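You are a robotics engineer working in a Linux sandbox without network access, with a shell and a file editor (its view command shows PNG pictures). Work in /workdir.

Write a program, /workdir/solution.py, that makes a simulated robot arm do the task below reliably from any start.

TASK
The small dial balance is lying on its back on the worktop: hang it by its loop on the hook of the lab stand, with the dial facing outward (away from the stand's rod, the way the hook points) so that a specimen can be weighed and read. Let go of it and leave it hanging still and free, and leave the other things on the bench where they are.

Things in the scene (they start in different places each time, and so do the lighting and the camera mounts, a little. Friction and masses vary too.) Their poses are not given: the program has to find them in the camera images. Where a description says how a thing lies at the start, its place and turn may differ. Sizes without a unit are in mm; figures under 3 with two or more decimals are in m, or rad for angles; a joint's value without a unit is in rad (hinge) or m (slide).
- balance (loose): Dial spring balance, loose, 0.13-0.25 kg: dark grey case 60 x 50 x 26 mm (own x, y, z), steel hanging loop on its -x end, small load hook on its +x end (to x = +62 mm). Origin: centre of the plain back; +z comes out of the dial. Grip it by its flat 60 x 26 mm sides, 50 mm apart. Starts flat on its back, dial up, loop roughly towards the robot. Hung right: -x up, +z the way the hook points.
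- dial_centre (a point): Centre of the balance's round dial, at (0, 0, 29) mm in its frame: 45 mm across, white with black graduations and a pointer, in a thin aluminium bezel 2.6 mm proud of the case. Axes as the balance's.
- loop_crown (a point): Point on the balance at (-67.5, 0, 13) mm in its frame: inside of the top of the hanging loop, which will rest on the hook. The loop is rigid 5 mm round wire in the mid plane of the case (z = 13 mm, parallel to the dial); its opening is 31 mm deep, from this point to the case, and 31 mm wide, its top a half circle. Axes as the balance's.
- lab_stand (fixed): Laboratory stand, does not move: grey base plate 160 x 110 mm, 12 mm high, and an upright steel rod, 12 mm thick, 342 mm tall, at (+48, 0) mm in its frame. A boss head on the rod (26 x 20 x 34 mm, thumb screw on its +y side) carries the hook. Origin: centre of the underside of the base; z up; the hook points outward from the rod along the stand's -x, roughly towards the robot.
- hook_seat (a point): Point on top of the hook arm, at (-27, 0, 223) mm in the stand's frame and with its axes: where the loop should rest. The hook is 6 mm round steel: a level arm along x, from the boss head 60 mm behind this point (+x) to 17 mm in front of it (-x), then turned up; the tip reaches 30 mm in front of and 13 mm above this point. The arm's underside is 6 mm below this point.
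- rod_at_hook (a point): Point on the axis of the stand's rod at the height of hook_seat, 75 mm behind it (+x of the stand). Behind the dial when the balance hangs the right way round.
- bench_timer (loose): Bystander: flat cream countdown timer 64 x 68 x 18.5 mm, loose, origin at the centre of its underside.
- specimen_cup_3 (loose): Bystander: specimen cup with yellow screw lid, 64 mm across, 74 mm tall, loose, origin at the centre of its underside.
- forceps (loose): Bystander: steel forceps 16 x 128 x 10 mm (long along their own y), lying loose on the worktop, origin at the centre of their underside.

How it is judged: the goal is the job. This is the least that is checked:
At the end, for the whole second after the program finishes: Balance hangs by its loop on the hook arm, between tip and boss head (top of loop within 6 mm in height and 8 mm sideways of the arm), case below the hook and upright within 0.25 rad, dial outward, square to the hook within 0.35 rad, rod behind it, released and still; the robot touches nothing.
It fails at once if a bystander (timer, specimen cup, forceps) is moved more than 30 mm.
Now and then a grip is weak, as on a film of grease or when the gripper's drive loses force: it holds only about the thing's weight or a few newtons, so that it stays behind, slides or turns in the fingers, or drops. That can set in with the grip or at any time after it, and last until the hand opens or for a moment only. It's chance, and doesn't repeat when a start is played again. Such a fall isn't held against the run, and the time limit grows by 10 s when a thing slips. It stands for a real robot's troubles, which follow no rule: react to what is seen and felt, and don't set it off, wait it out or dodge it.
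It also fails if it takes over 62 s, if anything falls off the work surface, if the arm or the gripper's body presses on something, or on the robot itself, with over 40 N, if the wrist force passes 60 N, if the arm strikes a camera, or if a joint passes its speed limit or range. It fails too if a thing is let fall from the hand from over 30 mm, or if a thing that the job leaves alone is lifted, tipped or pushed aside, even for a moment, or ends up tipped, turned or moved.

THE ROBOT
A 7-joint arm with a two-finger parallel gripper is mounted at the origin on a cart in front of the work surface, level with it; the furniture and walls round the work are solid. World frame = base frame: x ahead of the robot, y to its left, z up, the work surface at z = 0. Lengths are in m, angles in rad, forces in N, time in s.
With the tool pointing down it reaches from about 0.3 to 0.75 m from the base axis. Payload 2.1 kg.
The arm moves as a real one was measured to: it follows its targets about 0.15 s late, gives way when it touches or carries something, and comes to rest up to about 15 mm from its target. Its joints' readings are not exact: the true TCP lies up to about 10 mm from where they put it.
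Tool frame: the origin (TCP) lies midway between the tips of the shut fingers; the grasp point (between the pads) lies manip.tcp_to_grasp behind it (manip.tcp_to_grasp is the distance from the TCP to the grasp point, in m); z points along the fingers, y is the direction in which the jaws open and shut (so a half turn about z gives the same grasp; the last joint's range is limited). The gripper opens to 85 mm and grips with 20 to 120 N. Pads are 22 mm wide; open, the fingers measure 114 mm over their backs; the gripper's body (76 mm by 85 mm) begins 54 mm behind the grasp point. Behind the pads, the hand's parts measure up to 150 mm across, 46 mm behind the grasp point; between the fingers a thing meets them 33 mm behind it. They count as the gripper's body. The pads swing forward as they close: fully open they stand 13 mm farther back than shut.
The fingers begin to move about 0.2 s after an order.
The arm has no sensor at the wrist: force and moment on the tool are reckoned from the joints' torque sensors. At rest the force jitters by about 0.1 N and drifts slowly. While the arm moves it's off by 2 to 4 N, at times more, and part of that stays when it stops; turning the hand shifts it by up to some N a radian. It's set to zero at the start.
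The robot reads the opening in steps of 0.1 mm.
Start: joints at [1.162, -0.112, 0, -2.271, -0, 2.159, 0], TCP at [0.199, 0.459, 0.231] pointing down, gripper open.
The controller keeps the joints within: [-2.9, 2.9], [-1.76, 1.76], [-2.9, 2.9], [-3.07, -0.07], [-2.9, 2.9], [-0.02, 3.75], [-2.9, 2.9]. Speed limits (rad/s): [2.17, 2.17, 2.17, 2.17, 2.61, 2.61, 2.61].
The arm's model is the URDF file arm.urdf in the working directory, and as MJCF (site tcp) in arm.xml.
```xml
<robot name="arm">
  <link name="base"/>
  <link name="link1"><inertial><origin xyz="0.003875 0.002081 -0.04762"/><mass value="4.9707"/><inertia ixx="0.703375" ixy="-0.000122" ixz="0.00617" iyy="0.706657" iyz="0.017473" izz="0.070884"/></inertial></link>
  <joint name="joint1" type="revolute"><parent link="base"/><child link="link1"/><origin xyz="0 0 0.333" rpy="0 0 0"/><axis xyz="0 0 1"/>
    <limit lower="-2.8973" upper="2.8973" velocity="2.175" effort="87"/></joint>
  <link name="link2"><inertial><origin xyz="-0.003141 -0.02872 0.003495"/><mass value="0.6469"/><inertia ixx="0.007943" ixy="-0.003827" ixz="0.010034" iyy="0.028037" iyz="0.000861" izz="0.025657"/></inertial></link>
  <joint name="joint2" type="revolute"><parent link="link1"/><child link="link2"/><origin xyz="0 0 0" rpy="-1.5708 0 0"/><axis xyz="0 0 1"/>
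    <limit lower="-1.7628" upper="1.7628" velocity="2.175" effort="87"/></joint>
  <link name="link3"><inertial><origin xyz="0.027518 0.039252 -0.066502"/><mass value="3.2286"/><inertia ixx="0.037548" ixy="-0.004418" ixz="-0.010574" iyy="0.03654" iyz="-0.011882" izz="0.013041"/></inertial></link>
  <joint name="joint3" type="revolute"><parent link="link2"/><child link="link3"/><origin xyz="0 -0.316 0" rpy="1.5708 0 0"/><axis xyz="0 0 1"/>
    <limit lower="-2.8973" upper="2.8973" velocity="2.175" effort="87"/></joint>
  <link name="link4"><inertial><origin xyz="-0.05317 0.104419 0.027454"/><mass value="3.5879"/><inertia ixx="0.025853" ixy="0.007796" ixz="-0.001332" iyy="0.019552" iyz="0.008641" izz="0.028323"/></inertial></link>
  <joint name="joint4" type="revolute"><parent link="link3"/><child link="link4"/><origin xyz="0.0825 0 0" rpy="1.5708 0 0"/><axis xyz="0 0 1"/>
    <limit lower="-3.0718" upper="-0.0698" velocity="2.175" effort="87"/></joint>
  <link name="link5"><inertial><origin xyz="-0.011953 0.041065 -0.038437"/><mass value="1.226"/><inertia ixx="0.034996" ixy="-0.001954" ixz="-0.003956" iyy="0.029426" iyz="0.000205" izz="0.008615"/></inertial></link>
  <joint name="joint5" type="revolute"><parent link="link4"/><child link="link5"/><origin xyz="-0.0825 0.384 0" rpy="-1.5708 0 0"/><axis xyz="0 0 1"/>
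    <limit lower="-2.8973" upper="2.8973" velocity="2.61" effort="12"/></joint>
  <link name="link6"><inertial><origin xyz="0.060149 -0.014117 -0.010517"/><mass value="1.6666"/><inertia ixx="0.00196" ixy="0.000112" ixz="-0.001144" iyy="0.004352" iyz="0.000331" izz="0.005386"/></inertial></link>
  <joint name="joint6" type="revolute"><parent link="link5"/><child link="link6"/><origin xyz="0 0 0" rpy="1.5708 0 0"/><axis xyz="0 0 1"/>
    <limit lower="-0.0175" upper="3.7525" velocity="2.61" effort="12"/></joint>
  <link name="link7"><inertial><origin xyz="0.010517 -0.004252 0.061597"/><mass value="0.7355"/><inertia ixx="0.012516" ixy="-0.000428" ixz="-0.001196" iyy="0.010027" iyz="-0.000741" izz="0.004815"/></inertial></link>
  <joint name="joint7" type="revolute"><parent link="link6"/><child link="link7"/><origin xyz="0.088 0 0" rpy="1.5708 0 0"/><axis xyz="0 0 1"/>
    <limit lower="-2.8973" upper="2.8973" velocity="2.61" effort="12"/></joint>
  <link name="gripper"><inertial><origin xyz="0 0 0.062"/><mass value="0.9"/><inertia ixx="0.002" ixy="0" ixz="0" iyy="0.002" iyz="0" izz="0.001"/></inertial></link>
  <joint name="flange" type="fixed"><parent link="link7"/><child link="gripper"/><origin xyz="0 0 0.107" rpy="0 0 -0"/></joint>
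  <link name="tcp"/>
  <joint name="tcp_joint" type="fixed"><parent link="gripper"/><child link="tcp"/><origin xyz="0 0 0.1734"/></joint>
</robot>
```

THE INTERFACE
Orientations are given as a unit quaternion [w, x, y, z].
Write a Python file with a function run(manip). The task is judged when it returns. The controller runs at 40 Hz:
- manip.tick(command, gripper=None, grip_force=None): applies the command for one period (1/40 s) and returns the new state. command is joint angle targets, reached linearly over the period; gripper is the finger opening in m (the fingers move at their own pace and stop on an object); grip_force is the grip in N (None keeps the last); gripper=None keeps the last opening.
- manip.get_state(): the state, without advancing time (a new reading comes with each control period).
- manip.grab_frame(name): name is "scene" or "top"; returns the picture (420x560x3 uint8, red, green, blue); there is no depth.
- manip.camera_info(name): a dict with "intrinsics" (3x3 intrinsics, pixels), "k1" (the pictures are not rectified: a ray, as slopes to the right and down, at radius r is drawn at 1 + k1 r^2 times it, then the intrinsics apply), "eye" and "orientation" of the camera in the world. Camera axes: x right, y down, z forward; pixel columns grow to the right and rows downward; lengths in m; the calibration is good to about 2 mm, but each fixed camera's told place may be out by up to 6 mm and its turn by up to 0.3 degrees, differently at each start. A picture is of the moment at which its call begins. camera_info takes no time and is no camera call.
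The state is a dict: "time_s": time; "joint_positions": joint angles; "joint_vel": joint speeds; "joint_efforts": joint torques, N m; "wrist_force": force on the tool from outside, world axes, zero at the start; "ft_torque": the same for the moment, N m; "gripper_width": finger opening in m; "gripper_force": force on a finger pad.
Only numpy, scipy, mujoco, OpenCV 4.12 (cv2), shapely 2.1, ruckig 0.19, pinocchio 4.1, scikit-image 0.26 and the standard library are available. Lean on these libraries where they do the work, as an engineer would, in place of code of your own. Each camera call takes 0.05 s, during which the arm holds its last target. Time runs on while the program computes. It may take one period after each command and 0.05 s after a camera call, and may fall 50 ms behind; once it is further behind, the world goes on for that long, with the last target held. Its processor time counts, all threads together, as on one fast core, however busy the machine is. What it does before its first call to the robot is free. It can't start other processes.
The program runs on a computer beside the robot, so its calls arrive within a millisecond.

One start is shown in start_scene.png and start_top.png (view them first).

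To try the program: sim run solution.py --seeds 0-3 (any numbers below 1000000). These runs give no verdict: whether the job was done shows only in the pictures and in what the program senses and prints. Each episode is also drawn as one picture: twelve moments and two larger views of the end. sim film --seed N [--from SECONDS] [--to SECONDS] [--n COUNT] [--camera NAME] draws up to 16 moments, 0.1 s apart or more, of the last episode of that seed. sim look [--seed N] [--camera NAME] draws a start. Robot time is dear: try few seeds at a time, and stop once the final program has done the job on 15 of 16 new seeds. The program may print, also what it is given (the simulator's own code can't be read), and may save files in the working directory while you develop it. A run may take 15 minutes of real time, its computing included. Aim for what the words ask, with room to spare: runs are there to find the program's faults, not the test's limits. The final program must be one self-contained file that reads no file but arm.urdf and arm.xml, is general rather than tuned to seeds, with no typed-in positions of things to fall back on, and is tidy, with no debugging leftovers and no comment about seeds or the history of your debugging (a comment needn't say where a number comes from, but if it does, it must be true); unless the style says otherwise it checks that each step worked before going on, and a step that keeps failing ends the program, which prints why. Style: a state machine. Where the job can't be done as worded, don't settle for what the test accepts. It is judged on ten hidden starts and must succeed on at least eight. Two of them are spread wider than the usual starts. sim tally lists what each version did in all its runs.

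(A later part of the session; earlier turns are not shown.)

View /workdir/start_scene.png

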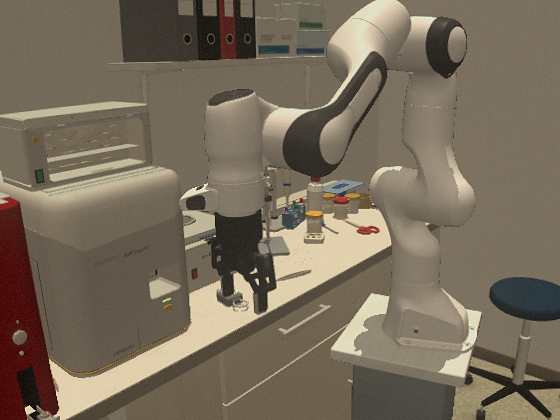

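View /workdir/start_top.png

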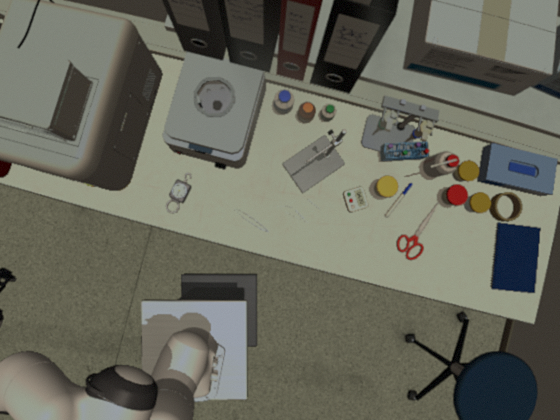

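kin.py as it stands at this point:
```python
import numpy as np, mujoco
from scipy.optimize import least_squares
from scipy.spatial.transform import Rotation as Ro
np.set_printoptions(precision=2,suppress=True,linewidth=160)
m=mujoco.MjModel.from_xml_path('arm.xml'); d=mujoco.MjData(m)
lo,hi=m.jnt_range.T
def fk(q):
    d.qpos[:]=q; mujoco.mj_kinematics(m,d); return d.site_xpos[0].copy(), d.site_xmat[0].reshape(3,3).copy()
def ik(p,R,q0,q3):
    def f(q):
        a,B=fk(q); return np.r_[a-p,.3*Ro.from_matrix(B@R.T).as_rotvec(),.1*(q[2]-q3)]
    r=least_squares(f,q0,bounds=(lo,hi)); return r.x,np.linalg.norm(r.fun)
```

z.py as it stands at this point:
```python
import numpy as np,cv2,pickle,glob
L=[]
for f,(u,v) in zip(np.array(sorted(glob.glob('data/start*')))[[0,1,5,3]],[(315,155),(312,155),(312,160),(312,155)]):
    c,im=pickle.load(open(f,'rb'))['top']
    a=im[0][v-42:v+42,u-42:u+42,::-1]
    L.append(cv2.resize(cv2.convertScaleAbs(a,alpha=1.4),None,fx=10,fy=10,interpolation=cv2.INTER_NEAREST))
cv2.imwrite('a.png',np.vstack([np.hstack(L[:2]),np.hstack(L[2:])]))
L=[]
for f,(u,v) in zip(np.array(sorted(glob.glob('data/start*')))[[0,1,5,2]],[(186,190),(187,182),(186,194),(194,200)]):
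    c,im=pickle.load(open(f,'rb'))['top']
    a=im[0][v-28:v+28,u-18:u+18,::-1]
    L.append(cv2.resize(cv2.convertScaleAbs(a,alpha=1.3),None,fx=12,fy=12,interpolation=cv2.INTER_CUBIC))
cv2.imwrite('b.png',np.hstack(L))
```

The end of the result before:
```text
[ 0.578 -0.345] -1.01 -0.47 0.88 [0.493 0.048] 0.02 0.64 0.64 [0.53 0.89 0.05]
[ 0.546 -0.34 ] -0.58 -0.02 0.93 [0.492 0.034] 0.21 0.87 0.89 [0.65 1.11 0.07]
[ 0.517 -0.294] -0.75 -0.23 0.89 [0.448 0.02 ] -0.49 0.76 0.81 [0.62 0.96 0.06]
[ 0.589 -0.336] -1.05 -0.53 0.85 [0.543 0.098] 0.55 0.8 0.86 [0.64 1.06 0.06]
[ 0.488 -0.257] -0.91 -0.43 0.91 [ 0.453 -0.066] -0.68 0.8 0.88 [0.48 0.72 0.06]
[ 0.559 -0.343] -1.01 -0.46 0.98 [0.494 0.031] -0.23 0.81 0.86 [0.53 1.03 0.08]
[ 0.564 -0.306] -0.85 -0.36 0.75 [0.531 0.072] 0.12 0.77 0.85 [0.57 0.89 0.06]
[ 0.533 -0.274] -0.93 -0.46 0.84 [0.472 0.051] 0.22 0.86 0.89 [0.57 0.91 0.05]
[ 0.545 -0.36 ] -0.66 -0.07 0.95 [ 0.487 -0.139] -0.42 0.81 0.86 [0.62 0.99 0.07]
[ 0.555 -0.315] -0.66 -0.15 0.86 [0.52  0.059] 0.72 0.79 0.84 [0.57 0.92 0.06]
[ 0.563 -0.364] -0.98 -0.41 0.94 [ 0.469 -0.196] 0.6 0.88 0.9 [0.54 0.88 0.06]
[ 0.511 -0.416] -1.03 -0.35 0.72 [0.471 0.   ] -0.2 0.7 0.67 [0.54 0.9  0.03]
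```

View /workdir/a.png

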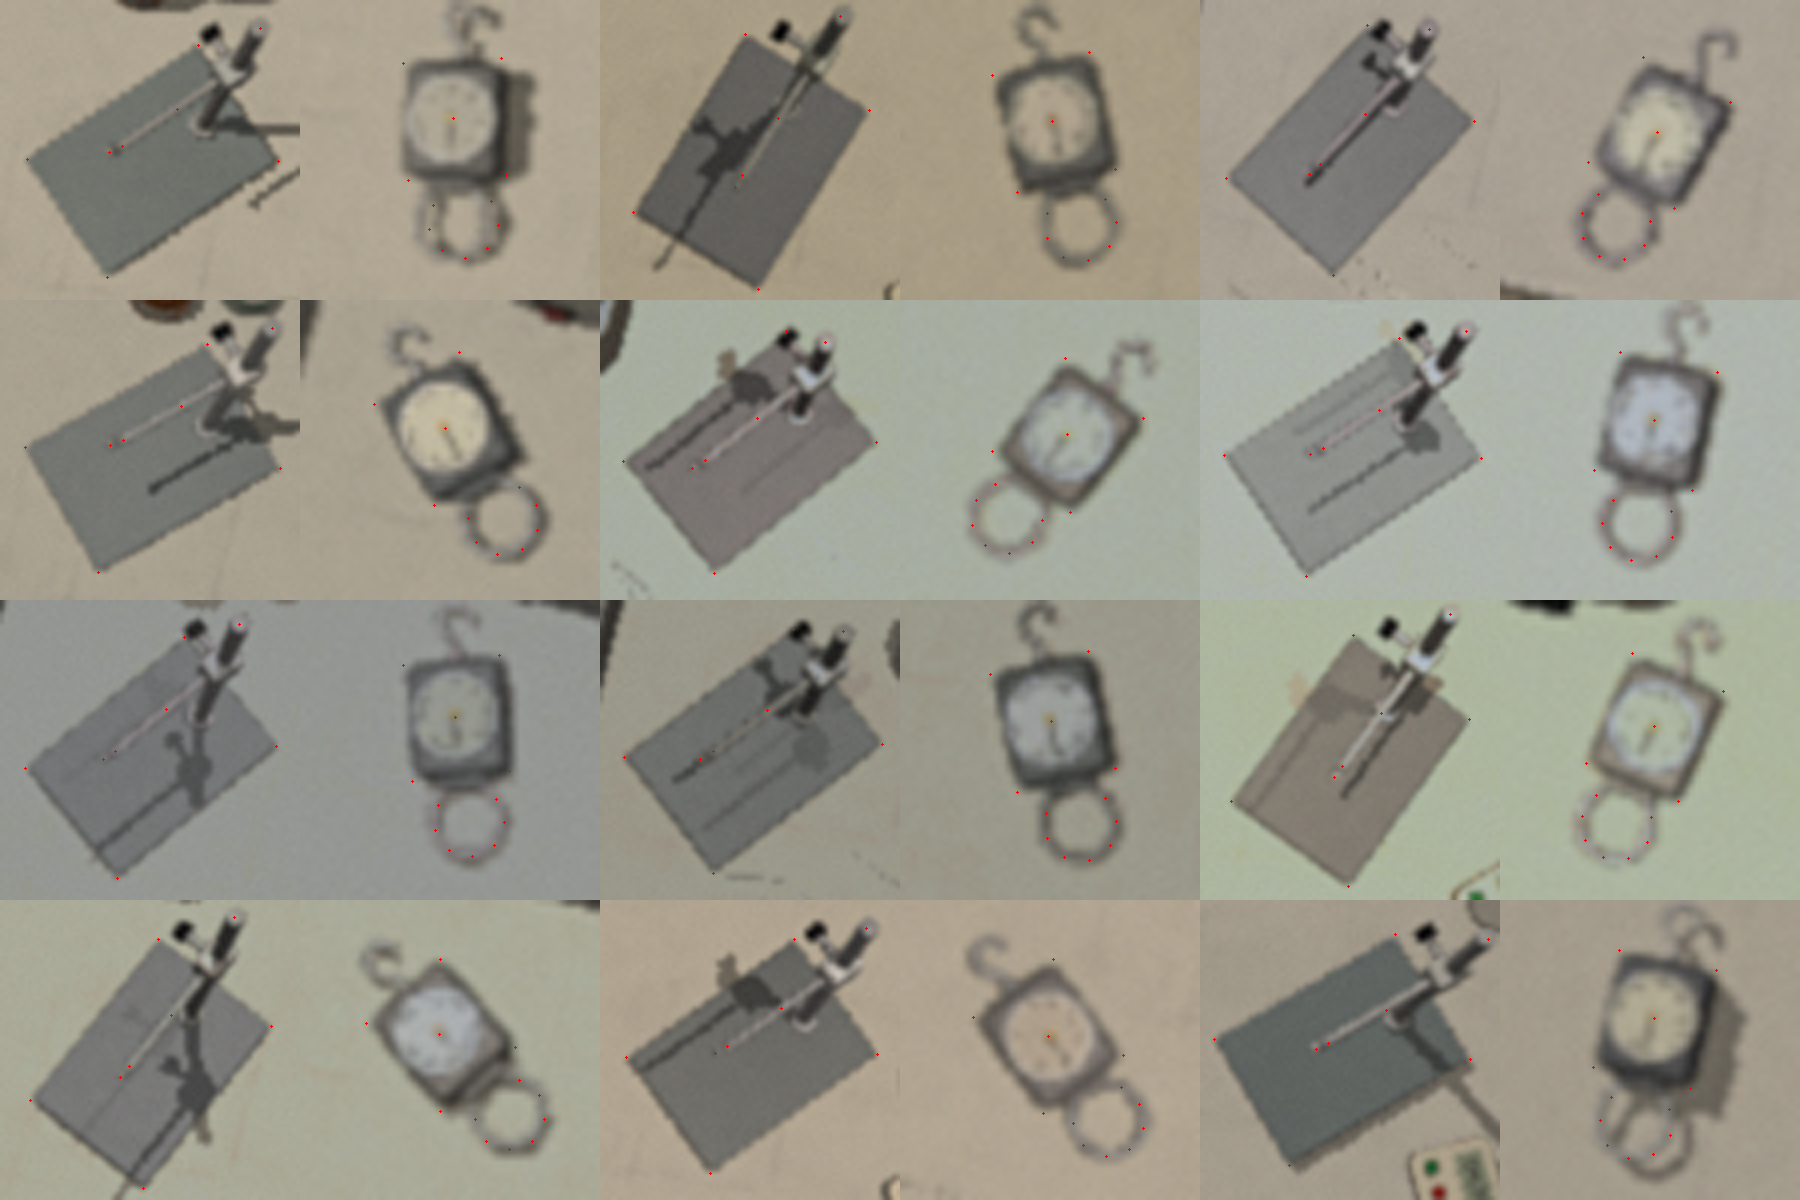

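```bash
cd /workdir; cat > k3.py <<'E'
from kin import *
import time
def ikm(p,R,q0):
    def f(q):
        a,B=fk(q); mg=np.minimum(q-lo,hi-q); r=Ro.from_matrix(B@R.T).as_rotvec()
        return np.r_[100*(a-p),r*[30,30,1.5],3*np.maximum(.35-mg,0)**2/.3,.06*q[2],.3*max(q[1]-.6,0)],r[2]
    r=least_squares(lambda q:f(q)[0],q0,bounds=(lo,hi),max_nfev=60); return r.cost,r.x,f(r.x)[1]
for rad,b in[(.52,-.5),(.66,-.6),(.72,-.6)]:
 for diff in (-.8,-.5,-.2,-.1,-.05,0,.05,.15,.4):
    th=.4; yaw=b+diff;x,y=rad*np.cos(b),rad*np.sin(b)
    Rs=Ro.from_euler('z',yaw).as_matrix()
    z=Rs@[np.cos(th),0,-np.sin(th)]; yv=Rs@[0,1,0]
    R=np.c_[np.cross(yv,z),yv,z]
    p=np.array([x,y,.155])+Rs@[-.027,0,0]+.015*z
    c,q,dy=min((ikm(p,R,[b,.2,0,-2.5,sg*2.5,2.3,0]) for sg in (-1,1)),key=lambda r:r[0]);fk(q)
    print(rad,diff,q,round(dy,2),'elbow',d.xpos[4],'wrist',d.xpos[6])
E
python3 k3.py
```

```text
0.52 -0.8 [-0.08  0.09  0.   -2.6  -1.7   2.08 -0.49] -0.0 elbow [ 0.11 -0.01  0.64] wrist [ 0.35 -0.03  0.33]
0.52 -0.5 [-0.22 -0.02  0.   -2.75 -2.16  2.24 -0.38] -0.0 elbow [ 0.07 -0.02  0.65] wrist [ 0.3  -0.07  0.33]
0.52 -0.2 [-0.59 -0.08  0.24 -2.8  -2.61  2.36 -0.21] -0.06 elbow [ 0.06 -0.01  0.65] wrist [ 0.27 -0.1   0.34]
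0.52 -0.1 [-0.5  -0.09  0.14 -2.81 -2.64  2.36 -0.2 ] -0.15 elbow [ 0.05 -0.02  0.65] wrist [ 0.27 -0.1   0.34]
0.52 -0.05 [-0.45 -0.09  0.08 -2.81 -2.65  2.36 -0.2 ] -0.19 elbow [ 0.05 -0.02  0.65] wrist [ 0.27 -0.1   0.34]
0.52 0 [-0.6  -0.09 -0.03 -2.81  2.66  2.36  0.21] 0.24 elbow [ 0.04 -0.03  0.65] wrist [ 0.23 -0.17  0.34]
0.52 0.05 [-0.55 -0.09 -0.08 -2.81  2.65  2.36  0.2 ] 0.19 elbow [ 0.04 -0.03  0.65] wrist [ 0.23 -0.17  0.34]
0.52 0.15 [-0.45 -0.08 -0.19 -2.8   2.63  2.36  0.2 ] 0.1 elbow [ 0.04 -0.04  0.65] wrist [ 0.23 -0.17  0.34]
0.52 0.4 [-0.67 -0.05 -0.06 -2.78  2.33  2.29  0.32] 0.0 elbow [ 0.05 -0.04  0.65] wrist [ 0.22 -0.2   0.34]
0.66 -0.8 [-0.3   0.37  0.   -2.18 -1.73  2.16 -0.64] -0.0 elbow [ 0.18 -0.06  0.6 ] wrist [ 0.45 -0.14  0.32]
0.66 -0.5 [-0.42  0.28  0.   -2.32 -2.18  2.35 -0.48] -0.0 elbow [ 0.15 -0.07  0.61] wrist [ 0.4  -0.18  0.33]
0.66 -0.2 [-0.85  0.25  0.33 -2.37 -2.62  2.44 -0.36] -0.06 elbow [ 0.12 -0.1   0.62] wrist [ 0.36 -0.21  0.33]
0.66 -0.1 [-1.21  0.29  0.67 -2.38 -2.64  2.4  -0.44] -0.14 elbow [ 0.1  -0.12  0.62] wrist [ 0.35 -0.22  0.33]
0.66 -0.05 [-1.31  0.32  0.77 -2.39 -2.65  2.39 -0.47] -0.18 elbow [ 0.1  -0.13  0.61] wrist [ 0.35 -0.22  0.33]
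0.66 0 [ 0.18  0.34 -0.84 -2.39  2.66  2.38  0.5 ] 0.23 elbow [ 0.17 -0.03  0.61] wrist [ 0.34 -0.24  0.33]
0.66 0.05 [ 0.11  0.32 -0.77 -2.39  2.65  2.39  0.47] 0.18 elbow [ 0.16 -0.04  0.61] wrist [ 0.34 -0.25  0.33]
0.66 0.15 [-0.15  0.27 -0.52 -2.38  2.63  2.42  0.4 ] 0.1 elbow [ 0.14 -0.06  0.62] wrist [ 0.33 -0.26  0.33]
0.66 0.4 [-0.74  0.26 -0.   -2.34  2.35  2.41  0.41] 0.0 elbow [ 0.12 -0.11  0.62] wrist [ 0.32 -0.29  0.33]
0.72 -0.8 [-0.34  0.5   0.   -1.98 -1.71  2.19 -0.72] 0.0 elbow [ 0.21 -0.07  0.57] wrist [ 0.5  -0.17  0.32]
0.72 -0.5 [-0.45  0.4   0.   -2.12 -2.15  2.41 -0.56] -0.0 elbow [ 0.18 -0.09  0.59] wrist [ 0.44 -0.21  0.33]
0.72 -0.2 [-0.88  0.39  0.35 -2.17 -2.61  2.49 -0.45] -0.04 elbow [ 0.14 -0.13  0.6 ] wrist [ 0.41 -0.25  0.33]
0.72 -0.1 [-1.17  0.44  0.63 -2.18 -2.64  2.45 -0.55] -0.12 elbow [ 0.12 -0.16  0.59] wrist [ 0.39 -0.26  0.33]
0.72 -0.05 [-1.24  0.46  0.7  -2.19 -2.65  2.44 -0.58] -0.17 elbow [ 0.11 -0.17  0.59] wrist [ 0.39 -0.26  0.33]
0.72 0 [ 0.09  0.48 -0.75 -2.19  2.66  2.43  0.6 ] 0.21 elbow [ 0.2  -0.04  0.59] wrist [ 0.39 -0.27  0.33]
0.72 0.05 [ 0.04  0.46 -0.7  -2.19  2.65  2.44  0.58] 0.17 elbow [ 0.2  -0.05  0.59] wrist [ 0.39 -0.27  0.33]
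0.72 0.15 [-0.14  0.41 -0.52 -2.18  2.63  2.47  0.51] 0.08 elbow [ 0.19 -0.07  0.59] wrist [ 0.38 -0.28  0.33]
0.72 0.4 [-0.72  0.39 -0.   -2.14  2.32  2.47  0.48] 0.0 elbow [ 0.15 -0.13  0.59] wrist [ 0.37 -0.32  0.33]
```

```bash
cd /workdir; cat > p_arm.py <<'E'
# ------------------------------------------------------------------ motion

class Kinematics:
    """Forward and inverse kinematics of the TCP."""

    def __init__(self):
        self.model = mujoco.MjModel.from_xml_path("arm.xml")
        self.data = mujoco.MjData(self.model)
        self.low, self.high = self.model.jnt_range.T + [[JOINT_MARGIN], [-JOINT_MARGIN]]

    def tcp(self, q):
        self.data.qpos[:] = q
        mujoco.mj_kinematics(self.model, self.data)
        T = np.eye(4)
        T[:3, :3] = self.data.site_xmat[0].reshape(3, 3)
        T[:3, 3] = self.data.site_xpos[0]
        return T

    def error(self, q, target):
        """Shift and turn, in world axes, from the TCP at q to the target."""
        T = self.tcp(q)
        return np.r_[target[:3, 3] - T[:3, 3], cv2.Rodrigues(target[:3, :3] @ T[:3, :3].T)[0].ravel()]

    def nearest(self, target, q, turn_weight=0.1):
        """Joints near q that reach the target; at a joint's limit the turn gives way first."""
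        weights = np.repeat([1, turn_weight], 3)
        jacobian = np.zeros((6, 7))
        for _ in range(8):
            error = self.error(q, target) * weights
            mujoco.mj_comPos(self.model, self.data)
            mujoco.mj_jacSite(self.model, self.data, jacobian[:3], jacobian[3:], 0)
            J = jacobian * weights[:, None]
            for _ in range(2):
                step = J.T @ np.linalg.solve(J @ J.T + 1e-5 * np.eye(6), error)
                J = J * ((q + step > self.low) & (q + step < self.high))
            q = np.clip(q + step, self.low, self.high)
            if np.abs(step).max() < 1e-4:
                break
        return q

    def posture(self, target, starts, yaw_weight):
        """The most comfortable joints for the target, trading yaw against the joints' limits."""
        weights = np.array([100, 100, 100, 30, 30, yaw_weight])

        def cost(q):
            crowding = np.maximum(0.12 - np.minimum(q - self.low, self.high - q), 0)
            return np.r_[self.error(q, target) * weights, 20 * crowding ** 2, 0.08 * q[2]]
        fits = [least_squares(cost, np.clip(q, self.low + 0.01, self.high - 0.01),
                              bounds=(self.low, self.high), max_nfev=40) for q in starts]
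        return min(fits, key=lambda fit: fit.cost).x

E
cat > exp1.py <<'E'
import pickle,time
JOINT_MARGIN=0.05
class Log:
    def __init__(s,m): s.m=m; s.rows=[]; s.fr=[]; s.marks=[]
    def tick(s,q,g=None,f=None):
        st=s.m.tick(q,g,f); s.rows.append((np.array(q),st)); return st
def run(manip):
    K=Kinematics(); L=Log(manip); st=manip.get_state()
    info={n:manip.camera_info(n) for n in('top','scene')}; cam=Camera(info['top'])
    def snap(tag):
        s=manip.get_state(); L.fr.append((tag,s,manip.grab_frame('top'),manip.grab_frame('scene'))); print(tag,round(s['time_s'],2),s['wrist_force'].round(1),s['gripper_width'],round(s['gripper_force'],1),(K.error(s['joint_positions'],K.tcp(A['q']))*1000).round(1))
    A=dict(q=st['joint_positions'].copy(),b=np.zeros(7))
    snap('start'); g=grey(L.fr[0][2])
    S=find_stand(cam,g); B,_=fit_lying(cam,g,match_lying(cam,g,np.eye(4))[0])
    def play(path,T,guard=None):
        path=np.array(path); n=int(T*40); u=np.linspace(0,1,len(path))
        for i in range(1,n+1):
            t=i/n; s=t**3*(10-15*t+6*t*t) if guard is None else t
            A['q']=np.array([np.interp(s,u,c) for c in path.T]); st=L.tick(A['q']+A['b'])
            if guard and guard(i,st): return True
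    def line(T1,T,guard=None):
        T0=K.tcp(A['q']); e=K.error(A['q'],T1); P=[A['q']]
        for s in np.linspace(0,1,16)[1:]:
            X=pose(T0[:3,3]+s*e[:3],s*e[3:]); X[:3,:3]=X[:3,:3]@T0[:3,:3]; P.append(K.nearest(X,P[-1]))
        return play(P,T,guard)
    def swing(q1,T):
        q0=A['q']; p0,p1=K.tcp(q0)[:3,3],K.tcp(q1)[:3,3]; P=[]
        for s in np.linspace(0,1,40):
            q=q0+s*(q1-q0); X=K.tcp(q); X[:3,3]=p0+s*(p1-p0); P.append(K.nearest(X,q))
        play(P,T)
    def hold(T,g=None,f=None,k=0):
        for i in range(int(T*40)):
            st=L.tick(A['q']+A['b'],g,f); A['b']+=k*(A['q']-st['joint_positions'])
    def settle(): hold(.3);hold(1,k=.08)
    th=.4; z=np.array([np.sin(th),0,-np.cos(th)]); y=np.array([0,-1.,0])
    G=np.eye(4); G[:3,:3]=np.c_[np.cross(y,z),y,z]; G[:3,3]=np.array([-.004,0,.024])+z*(.0187+.0036)
    up=lambda h:pose((0,0,h))
    Tg=B@G; b=np.arctan2(B[1,3],B[0,3])
    q=K.posture(up(.1)@Tg,[[b,.2,0,-2.3,0,2.8,0]],30); print(q.round(2))
    qa=A['q'].copy(); qa[0]=b; play([A['q'],qa],1.6); swing(q,1.5); hold(.4); snap('hover0'); settle(); snap('hover')
    line(up(.012)@Tg,1.2); hold(.4); f0=manip.get_state()['wrist_force']
    print(line(up(-.03)@Tg,2.5,lambda i,s:s['wrist_force'][2]-f0[2]>8))
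    X=K.tcp(manip.get_state()['joint_positions']); dz=X[2,3]-Tg[2,3]; print('touch dz',dz)
    line(up(dz+.0115)@Tg,.5); settle(); snap('pre'); hold(1.2,.0,70); snap('closed')
    line(up(.14)@Tg,1.3); hold(.4); snap('lifted')
    H=np.eye(4); H[:3,:3]=np.c_[[0,0,-1],[0,-1,0],[-1,0,0]]; H[:3,3]=-H[:3,:3]@LOOP_CENTRE
    b=np.arctan2(S[1,3],S[0,3]); Th=S@pose(SEAT)@H@G
    q=K.posture(Th,[[b,.2,0,-2.5,sg*2.5,2.3,0] for sg in(-1,1)],1.5); print(q.round(2))
    R=K.tcp(q)@np.linalg.inv(G); R[:3,3]=-R[:3,:3]@LOOP_CENTRE
    at=lambda x,y,z:pose(apply(S,SEAT+(x,y,z)))@R@G
    swing(K.nearest(at(-.075,0,.01),q),3); hold(.4); snap('front0'); settle(); snap('front')
    line(at(-.045,0,.01),.7); settle(); snap('near')
    line(at(-.028,0,.007),.8); line(at(-.014,0,-.003),.8); line(at(0,0,-.005),.7); hold(.4); snap('in')
    f0=manip.get_state()['wrist_force']
    print(line(at(0,0,-.04),3,lambda i,s:s['wrist_force'][2]-f0[2]>6)); hold(.4); snap('seat')
    print(apply(np.linalg.inv(S),apply(K.tcp(manip.get_state()['joint_positions'])@np.linalg.inv(G),[-.0675,0,.013]))-SEAT)
    line(up(.002)@K.tcp(A['q']),.3); hold(.3); snap('seat2')
    hold(1,.085); snap('open'); line(pose(-.08*S[:3,0])@K.tcp(A['q']),1.2); snap('back')
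    for i in range(6): hold(.3); snap('end')
    pickle.dump(dict(info=info,rows=L.rows,fr=L.fr,S=S,B=B,G=G),open('data/exp_%.3f.pkl'%S[0,3],'wb'))
E
cat p_head.py p_vision.py p_arm.py exp1.py > e.py; sim run e.py --seeds 1-2
```

```text
seed 1: stopped at 1.84 s: the arm or the gripper's body pressed on something with over 40 N (gripper body on sediment_analyser_c1) (1.84 s, 0.75 s of it while the program computed)
  peaks (forces smoothed over 0.04 s; joint_speed as a share of its limit): {'wrist_N': 33.37, 'joint_speed': 0.75}
  printed:
    start 0.0 [0. 0. 0.] 0.085344 0.0 [0. 0. 0. 0. 0. 0.]
    [ 0.08  0.    0.08 -2.71  0.59  3.1  -0.64]
seed 2: stopped at 2.06 s: the arm or the gripper's body pressed on something with over 40 N (gripper body on sediment_analyser_c1) (2.06 s, 0.78 s of it while the program computed)
  peaks (forces smoothed over 0.04 s; joint_speed as a share of its limit): {'wrist_N': 35.03, 'joint_speed': 0.57}
  printed:
    start 0.0 [0. 0. 0.] 0.085344 0.0 [0. 0. 0. 0. 0. 0.]
    [ 0.07  0.01 -0.03 -2.72 -0.36  3.13  0.37]
seed 1 drawn, picture: /workdir/pics/film_16_1.png
seed 2 drawn, picture: /workdir/pics/film_16_2.png
2 run
```

View /workdir/pics/film_16_1.png

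```bash
cd /workdir; cat > z.py <<'E'
import numpy as np,cv2,pickle,glob
d=pickle.load(open(sorted(glob.glob('data/start*'))[3],'rb'))
a=cv2.resize(cv2.convertScaleAbs(d['top'][1][0][:240,:300,::-1],alpha=1.4),None,fx=3,fy=3,interpolation=cv2.INTER_CUBIC)
b=cv2.resize(cv2.convertScaleAbs(d['scene'][1][0][140:380,:300,::-1],alpha=1.2),None,fx=3,fy=3,interpolation=cv2.INTER_CUBIC)
cv2.imwrite('a.png',np.hstack([a,b]))
E
python3 z.py
```

View /workdir/a.png

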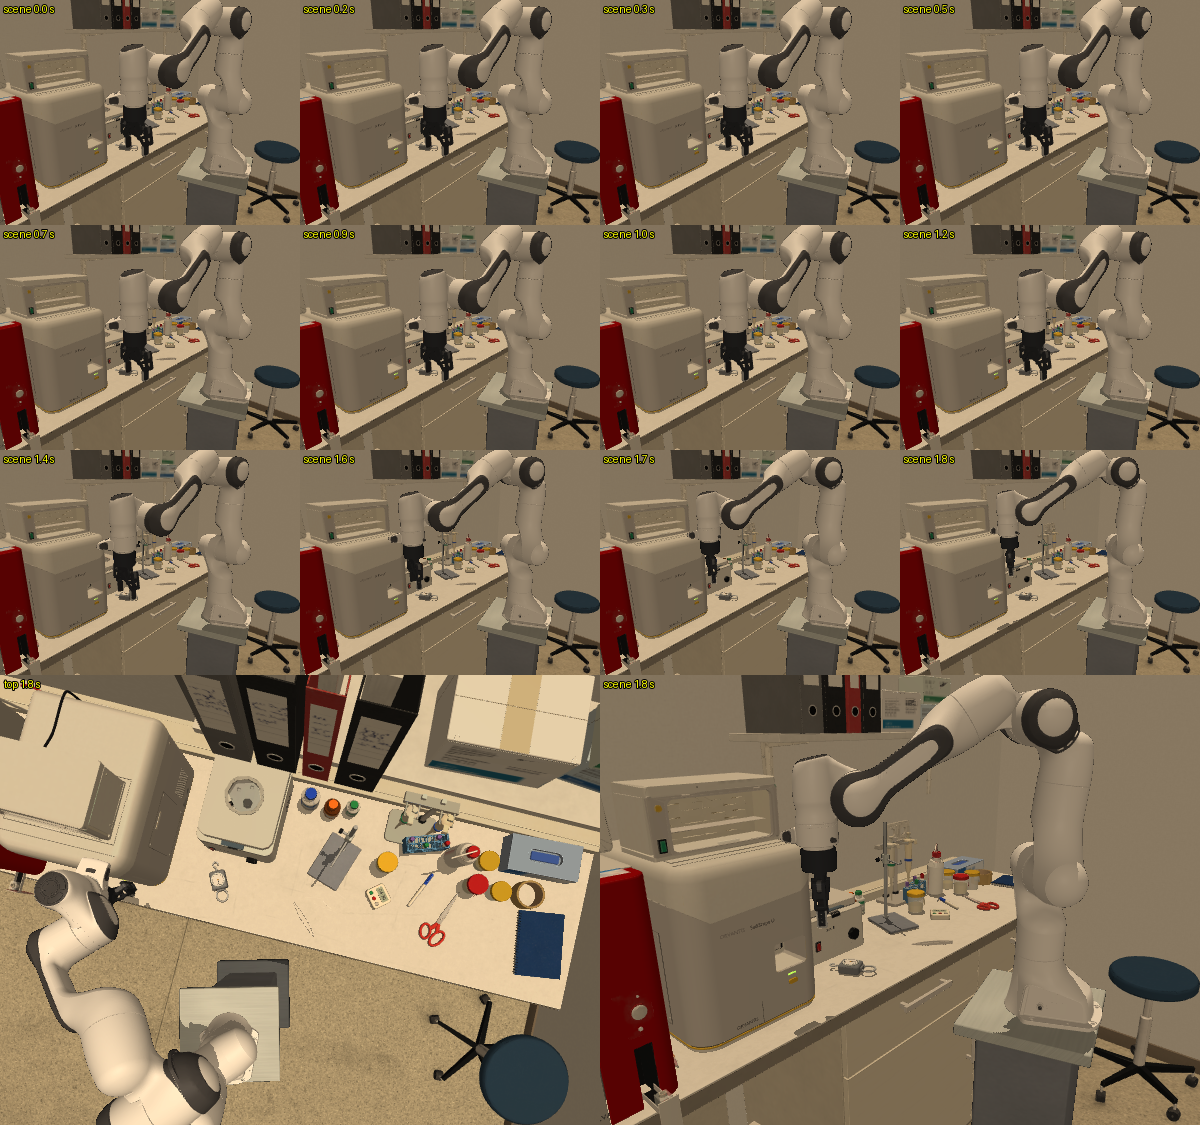

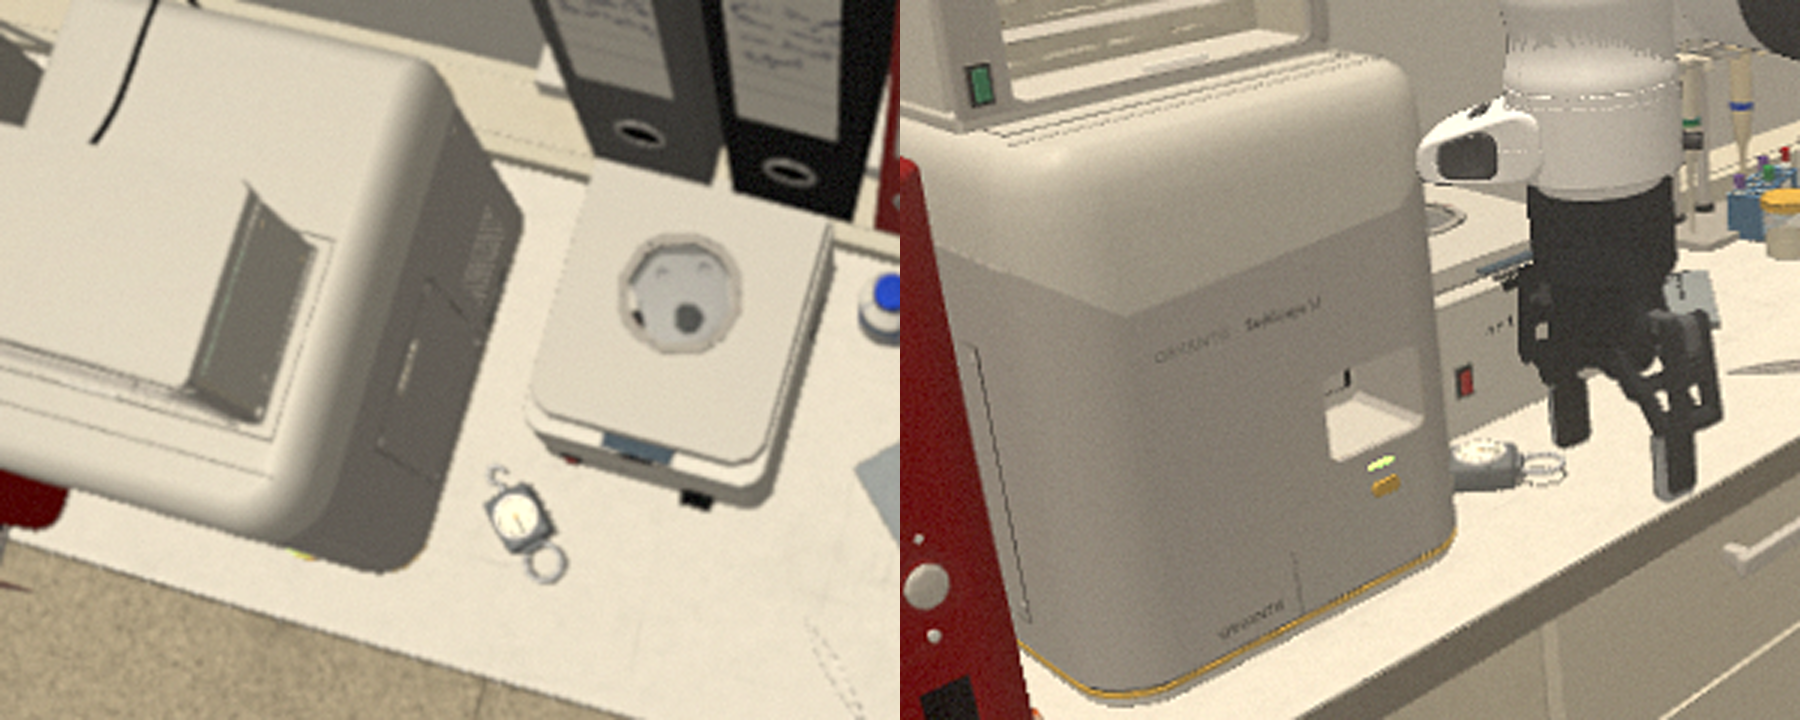

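```bash
cd /workdir; python3 - <<'E'
s=open('exp1.py').read()
s=s.replace("q=K.posture(up(.1)@Tg,[[b,.2,0,-2.3,0,2.8,0]],30)","q=K.posture(Tg@pose((0,0,-.08)),[[b,.2,0,-2.3,0,2.8,0]],30)")
s=s.replace("qa=A['q'].copy(); qa[0]=b; play([A['q'],qa],1.6); swing(q,1.5)","swing(q,2.6,(.28*np.cos(b),.28*np.sin(b),.22))")
s=s.replace("def swing(q1,T):","def swing(q1,T,c):").replace("X[:3,3]=p0+s*(p1-p0)","X[:3,3]=(1-s)**2*p0+2*s*(1-s)*np.array(c)+s*s*p1")
s=s.replace("line(up(.14)@Tg,1.3)","line(up(.02)@Tg@pose((0,0,-.08)),1.3)")
s=s.replace("q),3); hold","q),3,(.42*np.cos(b/2),.42*np.sin(b/2),.16)); hold")
open('exp1.py','w').write(s)
s=open('p_arm.py').read()
s=s.replace("0.08 * q[2]]","0.08 * q[2], 0.05 * q[4]]")
open('p_arm.py','w').write(s)
E
cat p_head.py p_vision.py p_arm.py exp1.py > e.py; sim run e.py --seeds 1-2
```

```text
seed 1: stopped at 1.95 s: joint 6 passed its speed limit (1.95 s, 0.62 s of it while the program computed)
  peaks (forces smoothed over 0.04 s; joint_speed as a share of its limit): {'wrist_N': 35.36, 'joint_speed': 1.11}
  printed:
    start 0.0 [0. 0. 0.] 0.085344 0.0 [0. 0. 0. 0. 0. 0.]
    [ 0.19  0.05  0.06 -2.7   1.2   3.16 -1.16]
seed 2: stopped at 2.15 s: joint 5 passed its speed limit (2.15 s, 0.8 s of it while the program computed)
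  peaks (forces smoothed over 0.04 s; joint_speed as a share of its limit): {'wrist_N': 39.26, 'joint_speed': 1.1}
  printed:
    start 0.0 [0. 0. 0.] 0.085344 0.0 [0. 0. 0. 0. 0. 0.]
    [ 0.02  0.05 -0.11 -2.72 -1.08  3.2   0.97]
seed 1 drawn, picture: /workdir/pics/film_18_1.png
seed 2 drawn, picture: /workdir/pics/film_18_2.png
2 run
```

```bash
cd /workdir; python3 - <<'E'
s=open('exp1.py').read()
s=s.replace("P.append(K.nearest(X,q))","P.append(K.nearest(X,q,0))")
s=s.replace("path=np.array(path); n=","path=np.array(path); v=np.abs(np.diff(path,axis=0)).max()*(len(path)-1)*1.875; T=max(T,v/1.6); n=")
open('exp1.py','w').write(s)
E
cat > k4.py <<'E'
exec(open('p_head.py').read()+open('p_vision.py').read()+open('p_arm.py').read())
JOINT_MARGIN=.05
np.set_printoptions(precision=2,suppress=True,linewidth=200)
K=Kinematics()
th=.4; z=np.array([np.sin(th),0,-np.cos(th)]); y=np.array([0,-1.,0])
G=np.eye(4); G[:3,:3]=np.c_[np.cross(y,z),y,z]; G[:3,3]=np.array([-.004,0,.024])+z*(.0187+.0036)
for x in (.42,.49,.56):
  for yaw in (-1.2,-.7,-.3,0,.3,.7,1.2):
    T=pose((x,0,0),(0,0,yaw))@G
    q=K.posture(T,[[0,.2,0,-2.3,0,2.8,-yaw]],30); P=[q]
    for s in np.linspace(0,.08,9)[1:]: P.append(K.nearest(T@pose((0,0,-s)),P[-1]))
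    print(x,yaw,q,P[-1],np.abs(np.diff(P,axis=0)).max().round(3),np.abs(K.error(P[-1],T@pose((0,0,-s)))).max().round(4))
E
python3 k4.py
```

```text
0.42 -1.2 [ 0.28  0.21 -0.21 -2.62 -1.08  2.76  2.3 ] [ 0.33 -0.05 -0.13 -2.7  -0.81  2.57  2.1 ] 0.035 0.0
0.42 -0.7 [-0.01  0.2  -0.05 -2.64 -1.66  2.91  2.28] [ 0.04 -0.13 -0.01 -2.84 -1.13  2.85  1.8 ] 0.074 0.0
0.42 -0.3 [-0.35  0.24  0.21 -2.58 -2.16  3.01  2.28] [-0.31 -0.13  0.14 -2.87 -1.44  3.11  1.57] 0.157 0.0
0.42 0 [ 0.    0.28 -0.01 -2.9  -0.    3.58  0.  ] [ 0.63 -0.13 -0.41 -3.    0.8   3.33 -0.61] 0.629 0.0
0.42 0.3 [ 0.35  0.24 -0.21 -2.58  2.16  3.01 -2.28] [ 0.31 -0.13 -0.14 -2.87  1.44  3.11 -1.57] 0.157 0.0
0.42 0.7 [-0.13  0.21  0.18 -2.63  1.66  2.94 -2.28] [-0.17 -0.13  0.14 -2.84  1.15  2.83 -1.82] 0.066 0.0
0.42 1.2 [-0.28  0.21  0.21 -2.62  1.08  2.76 -2.3 ] [-0.33 -0.05  0.13 -2.7   0.81  2.57 -2.1 ] 0.035 0.0
0.49 -1.2 [ 0.44  0.35 -0.36 -2.44 -0.81  2.77  2.07] [ 0.47  0.12 -0.3  -2.5  -0.71  2.57  1.98] 0.03 0.0
0.49 -0.7 [ 0.62  0.38 -0.65 -2.51 -1.13  3.1   1.86] [ 0.64  0.04 -0.59 -2.65 -1.    2.85  1.69] 0.045 0.0
0.49 -0.3 [ 0.71  0.45 -0.78 -2.63 -0.71  3.42  1.07] [ 1.36  0.11 -1.44 -2.75 -0.87  3.17  1.12] 0.202 0.0
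0.49 0 [-0.04  0.35  0.05 -2.7   0.07  3.45 -0.06] [-0.06  0.02  0.07 -2.84  0.05  3.26 -0.04] 0.044 0.0001
0.49 0.3 [-0.72  0.46  0.78 -2.63  0.73  3.42 -1.09] [-1.34  0.11  1.43 -2.75  0.9   3.16 -1.14] 0.194 0.0
0.49 0.7 [-0.62  0.38  0.65 -2.51  1.13  3.1  -1.86] [-0.64  0.04  0.59 -2.65  1.    2.85 -1.69] 0.045 0.0
0.49 1.2 [-0.44  0.35  0.36 -2.44  0.81  2.77 -2.07] [-0.47  0.12  0.3  -2.5   0.71  2.57 -1.98] 0.03 0.0
0.56 -1.2 [ 0.4   0.47 -0.31 -2.23 -0.63  2.72  1.89] [ 0.44  0.28 -0.28 -2.28 -0.59  2.55  1.86] 0.026 0.0
0.56 -0.7 [ 0.39  0.46 -0.4  -2.34 -0.85  3.01  1.59] [ 0.4   0.19 -0.35 -2.45 -0.79  2.84  1.5 ] 0.033 0.0
0.56 -0.3 [ 0.41  0.47 -0.42 -2.45 -0.36  3.27  0.73] [ 0.64  0.2  -0.65 -2.59 -0.43  3.12  0.76] 0.046 0.0
0.56 0 [-0.    0.44  0.   -2.48  0.01  3.32 -0.01] [ 0.01  0.16 -0.   -2.62  0.01  3.18 -0.01] 0.036 0.0
0.56 0.3 [-0.41  0.47  0.39 -2.46  0.14  3.27 -0.54] [-0.77  0.21  0.73 -2.6   0.2   3.13 -0.58] 0.077 0.0
0.56 0.7 [-0.39  0.46  0.4  -2.34  0.85  3.01 -1.59] [-0.4   0.19  0.35 -2.45  0.79  2.84 -1.5 ] 0.033 0.0
0.56 1.2 [-0.4   0.47  0.31 -2.23  0.63  2.72 -1.89] [-0.44  0.28  0.28 -2.28  0.59  2.55 -1.86] 0.026 0.0
```

```bash
cd /workdir; python3 - <<'E'
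s=open('p_arm.py').read()
a=s.index("    def nearest"); b=s.index("    def posture")
s=s[:a]+'''    def nearest(self, target, anchor, turn_weight=0.04):
        """Joints near the anchor that reach the target; near a limit or singularity the turn gives way."""
        weights = np.repeat([1, turn_weight], 3)
        jacobian = np.zeros((6, 7))
        q = anchor
        for _ in range(12):
            error = self.error(q, target) * weights
            mujoco.mj_comPos(self.model, self.data)
            mujoco.mj_jacSite(self.model, self.data, jacobian[:3], jacobian[3:], 0)
            J = jacobian * weights[:, None]
            outside = q - np.clip(q, self.low, self.high)
            step = np.linalg.solve(J.T @ J + np.diag(1e-5 + (outside != 0)),
                                   J.T @ error + 1e-5 * (anchor - q) - outside)
            q = q + step
            if np.abs(step).max() < 1e-4:
                break
        return np.clip(q, self.low, self.high)

'''+s[b:]
s=s.replace("0.08 * q[2], 0.05","0.15 * q[2], 0.05")
open('p_arm.py','w').write(s)
s=open('k4.py').read()
s=s.replace("K.nearest(T@pose((0,0,-s)),P[-1])","K.nearest(pose((0,0,s))@T,q)").replace("T@pose((0,0,-s)))).max().round(4)","pose((0,0,s))@T)).round(3)").replace("th=.4","th=.35")
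open('k4.py','w').write(s)
s=open('exp1.py').read()
s=s.replace("th=.4","th=.35").replace("P.append(K.nearest(X,P[-1]))","P.append(K.nearest(X,A['a']))")
s=s.replace("q=K.posture(Tg@pose((0,0,-.08)),[[b,.2,0,-2.3,0,2.8,0]],30)","A['a']=K.posture(Tg,[[b,.2,0,-2.3,0,2.8,0]],30); q=K.nearest(up(.07)@Tg,A['a'])")
s=s.replace("line(up(.02)@Tg@pose((0,0,-.08)),1.3)","line(up(.07)@Tg,1.2)").replace("    R=K.tcp(q)@","    A['a']=q; R=K.tcp(q)@")
open('exp1.py','w').write(s)
E
python3 k4.py; cat p_head.py p_vision.py p_arm.py exp1.py > e.py
```

```text
0.42 -1.2 [ 0.08  0.21 -0.04 -2.63 -1.05  2.77  2.24] [ 0.12 -0.06 -0.03 -2.7  -0.75  2.62  1.95] 0.04 [0.   0.   0.   0.01 0.01 0.  ]
0.42 -0.7 [-0.06  0.2  -0.02 -2.64 -1.53  2.94  2.13] [ 0.04 -0.1  -0.07 -2.79 -1.01  2.87  1.63] 0.07 [0.   0.   0.   0.01 0.02 0.  ]
0.42 -0.3 [ 0.86  0.36 -0.88 -2.84 -0.53  3.45  0.88] [ 0.62 -0.13 -0.78 -2.82 -1.01  3.    1.12] 0.599 [0.   0.   0.   0.01 0.02 0.01]
0.42 0 [ 0.02  0.25 -0.03 -2.88 -0.03  3.48  0.02] [ 0.02 -0.11 -0.03 -2.94 -0.03  3.18  0.02] 0.045 [0. 0. 0. 0. 0. 0.]
0.42 0.3 [-0.88  0.37  0.92 -2.83  0.61  3.46 -0.96] [-0.66 -0.13  0.82 -2.82  1.05  2.99 -1.15] 0.481 [0.   0.   0.   0.01 0.01 0.  ]
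0.42 0.7 [ 0.06  0.2   0.02 -2.64  1.53  2.94 -2.13] [-0.04 -0.1   0.07 -2.79  1.01  2.87 -1.63] 0.07 [0.   0.   0.   0.01 0.02 0.  ]
0.42 1.2 [-0.15  0.21  0.11 -2.63  1.03  2.78 -2.23] [-0.19 -0.06  0.1  -2.7   0.75  2.62 -1.95] 0.037 [0.   0.   0.   0.   0.01 0.  ]
0.49 -1.2 [ 0.14  0.33 -0.09 -2.43 -0.86  2.74  2.06] [ 0.14  0.11 -0.05 -2.48 -0.68  2.59  1.87] 0.029 [0. 0. 0. 0. 0. 0.]
0.49 -0.7 [ 0.09  0.31 -0.15 -2.49 -1.21  2.96  1.84] [ 0.09  0.06 -0.09 -2.59 -0.85  2.84  1.5 ] 0.047 [0.   0.   0.   0.01 0.01 0.  ]
0.49 -0.3 [ 0.03  0.34 -0.19 -2.46 -1.53  3.15  1.7 ] [-0.02  0.06 -0.08 -2.64 -0.99  3.05  1.17] 0.081 [0.   0.   0.   0.02 0.04 0.01]
0.49 0 [-0.02  0.33  0.03 -2.67  0.06  3.35 -0.06] [-0.01  0.05  0.02 -2.72  0.04  3.13 -0.03] 0.036 [0. 0. 0. 0. 0. 0.]
0.49 0.3 [-0.03  0.34  0.18 -2.46  1.53  3.15 -1.7 ] [ 0.02  0.06  0.08 -2.64  0.99  3.05 -1.17] 0.081 [0.   0.   0.   0.02 0.04 0.01]
0.49 0.7 [-0.1   0.31  0.15 -2.49  1.21  2.96 -1.84] [-0.09  0.06  0.09 -2.59  0.85  2.84 -1.5 ] 0.047 [0.   0.   0.   0.01 0.01 0.  ]
0.49 1.2 [-0.1   0.33  0.05 -2.43  0.88  2.73 -2.08] [-0.09  0.11  0.01 -2.48  0.68  2.59 -1.87] 0.029 [0. 0. 0. 0. 0. 0.]
0.56 -1.2 [ 0.31  0.46 -0.24 -2.23 -0.59  2.71  1.83] [ 0.3   0.27 -0.22 -2.26 -0.53  2.56  1.73] 0.025 [0. 0. 0. 0. 0. 0.]
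0.56 -0.7 [ 0.14  0.43 -0.16 -2.32 -0.88  2.94  1.55] [ 0.1   0.22 -0.08 -2.38 -0.68  2.8   1.34] 0.028 [0.   0.   0.   0.   0.01 0.  ]
0.56 -0.3 [ 0.32  0.44 -0.31 -2.44 -0.2   3.19  0.56] [ 0.35  0.21 -0.35 -2.47 -0.25  3.    0.56] 0.03 [0. 0. 0. 0. 0. 0.]
0.56 0 [ 0.    0.43  0.   -2.45  0.03  3.23 -0.02] [ 0.01  0.2  -0.01 -2.49  0.02  3.05 -0.01] 0.03 [0. 0. 0. 0. 0. 0.]
0.56 0.3 [-0.29  0.44  0.3  -2.43  0.35  3.19 -0.68] [-0.28  0.21  0.29 -2.47  0.33  3.   -0.63] 0.03 [0. 0. 0. 0. 0. 0.]
0.56 0.7 [-0.15  0.43  0.17 -2.32  0.87  2.94 -1.55] [-0.11  0.22  0.09 -2.38  0.68  2.8  -1.34] 0.028 [0.   0.   0.   0.   0.01 0.  ]
0.56 1.2 [-0.31  0.46  0.24 -2.23  0.59  2.71 -1.83] [-0.3   0.27  0.22 -2.26  0.53  2.56 -1.73] 0.025 [0. 0. 0. 0. 0. 0.]
```

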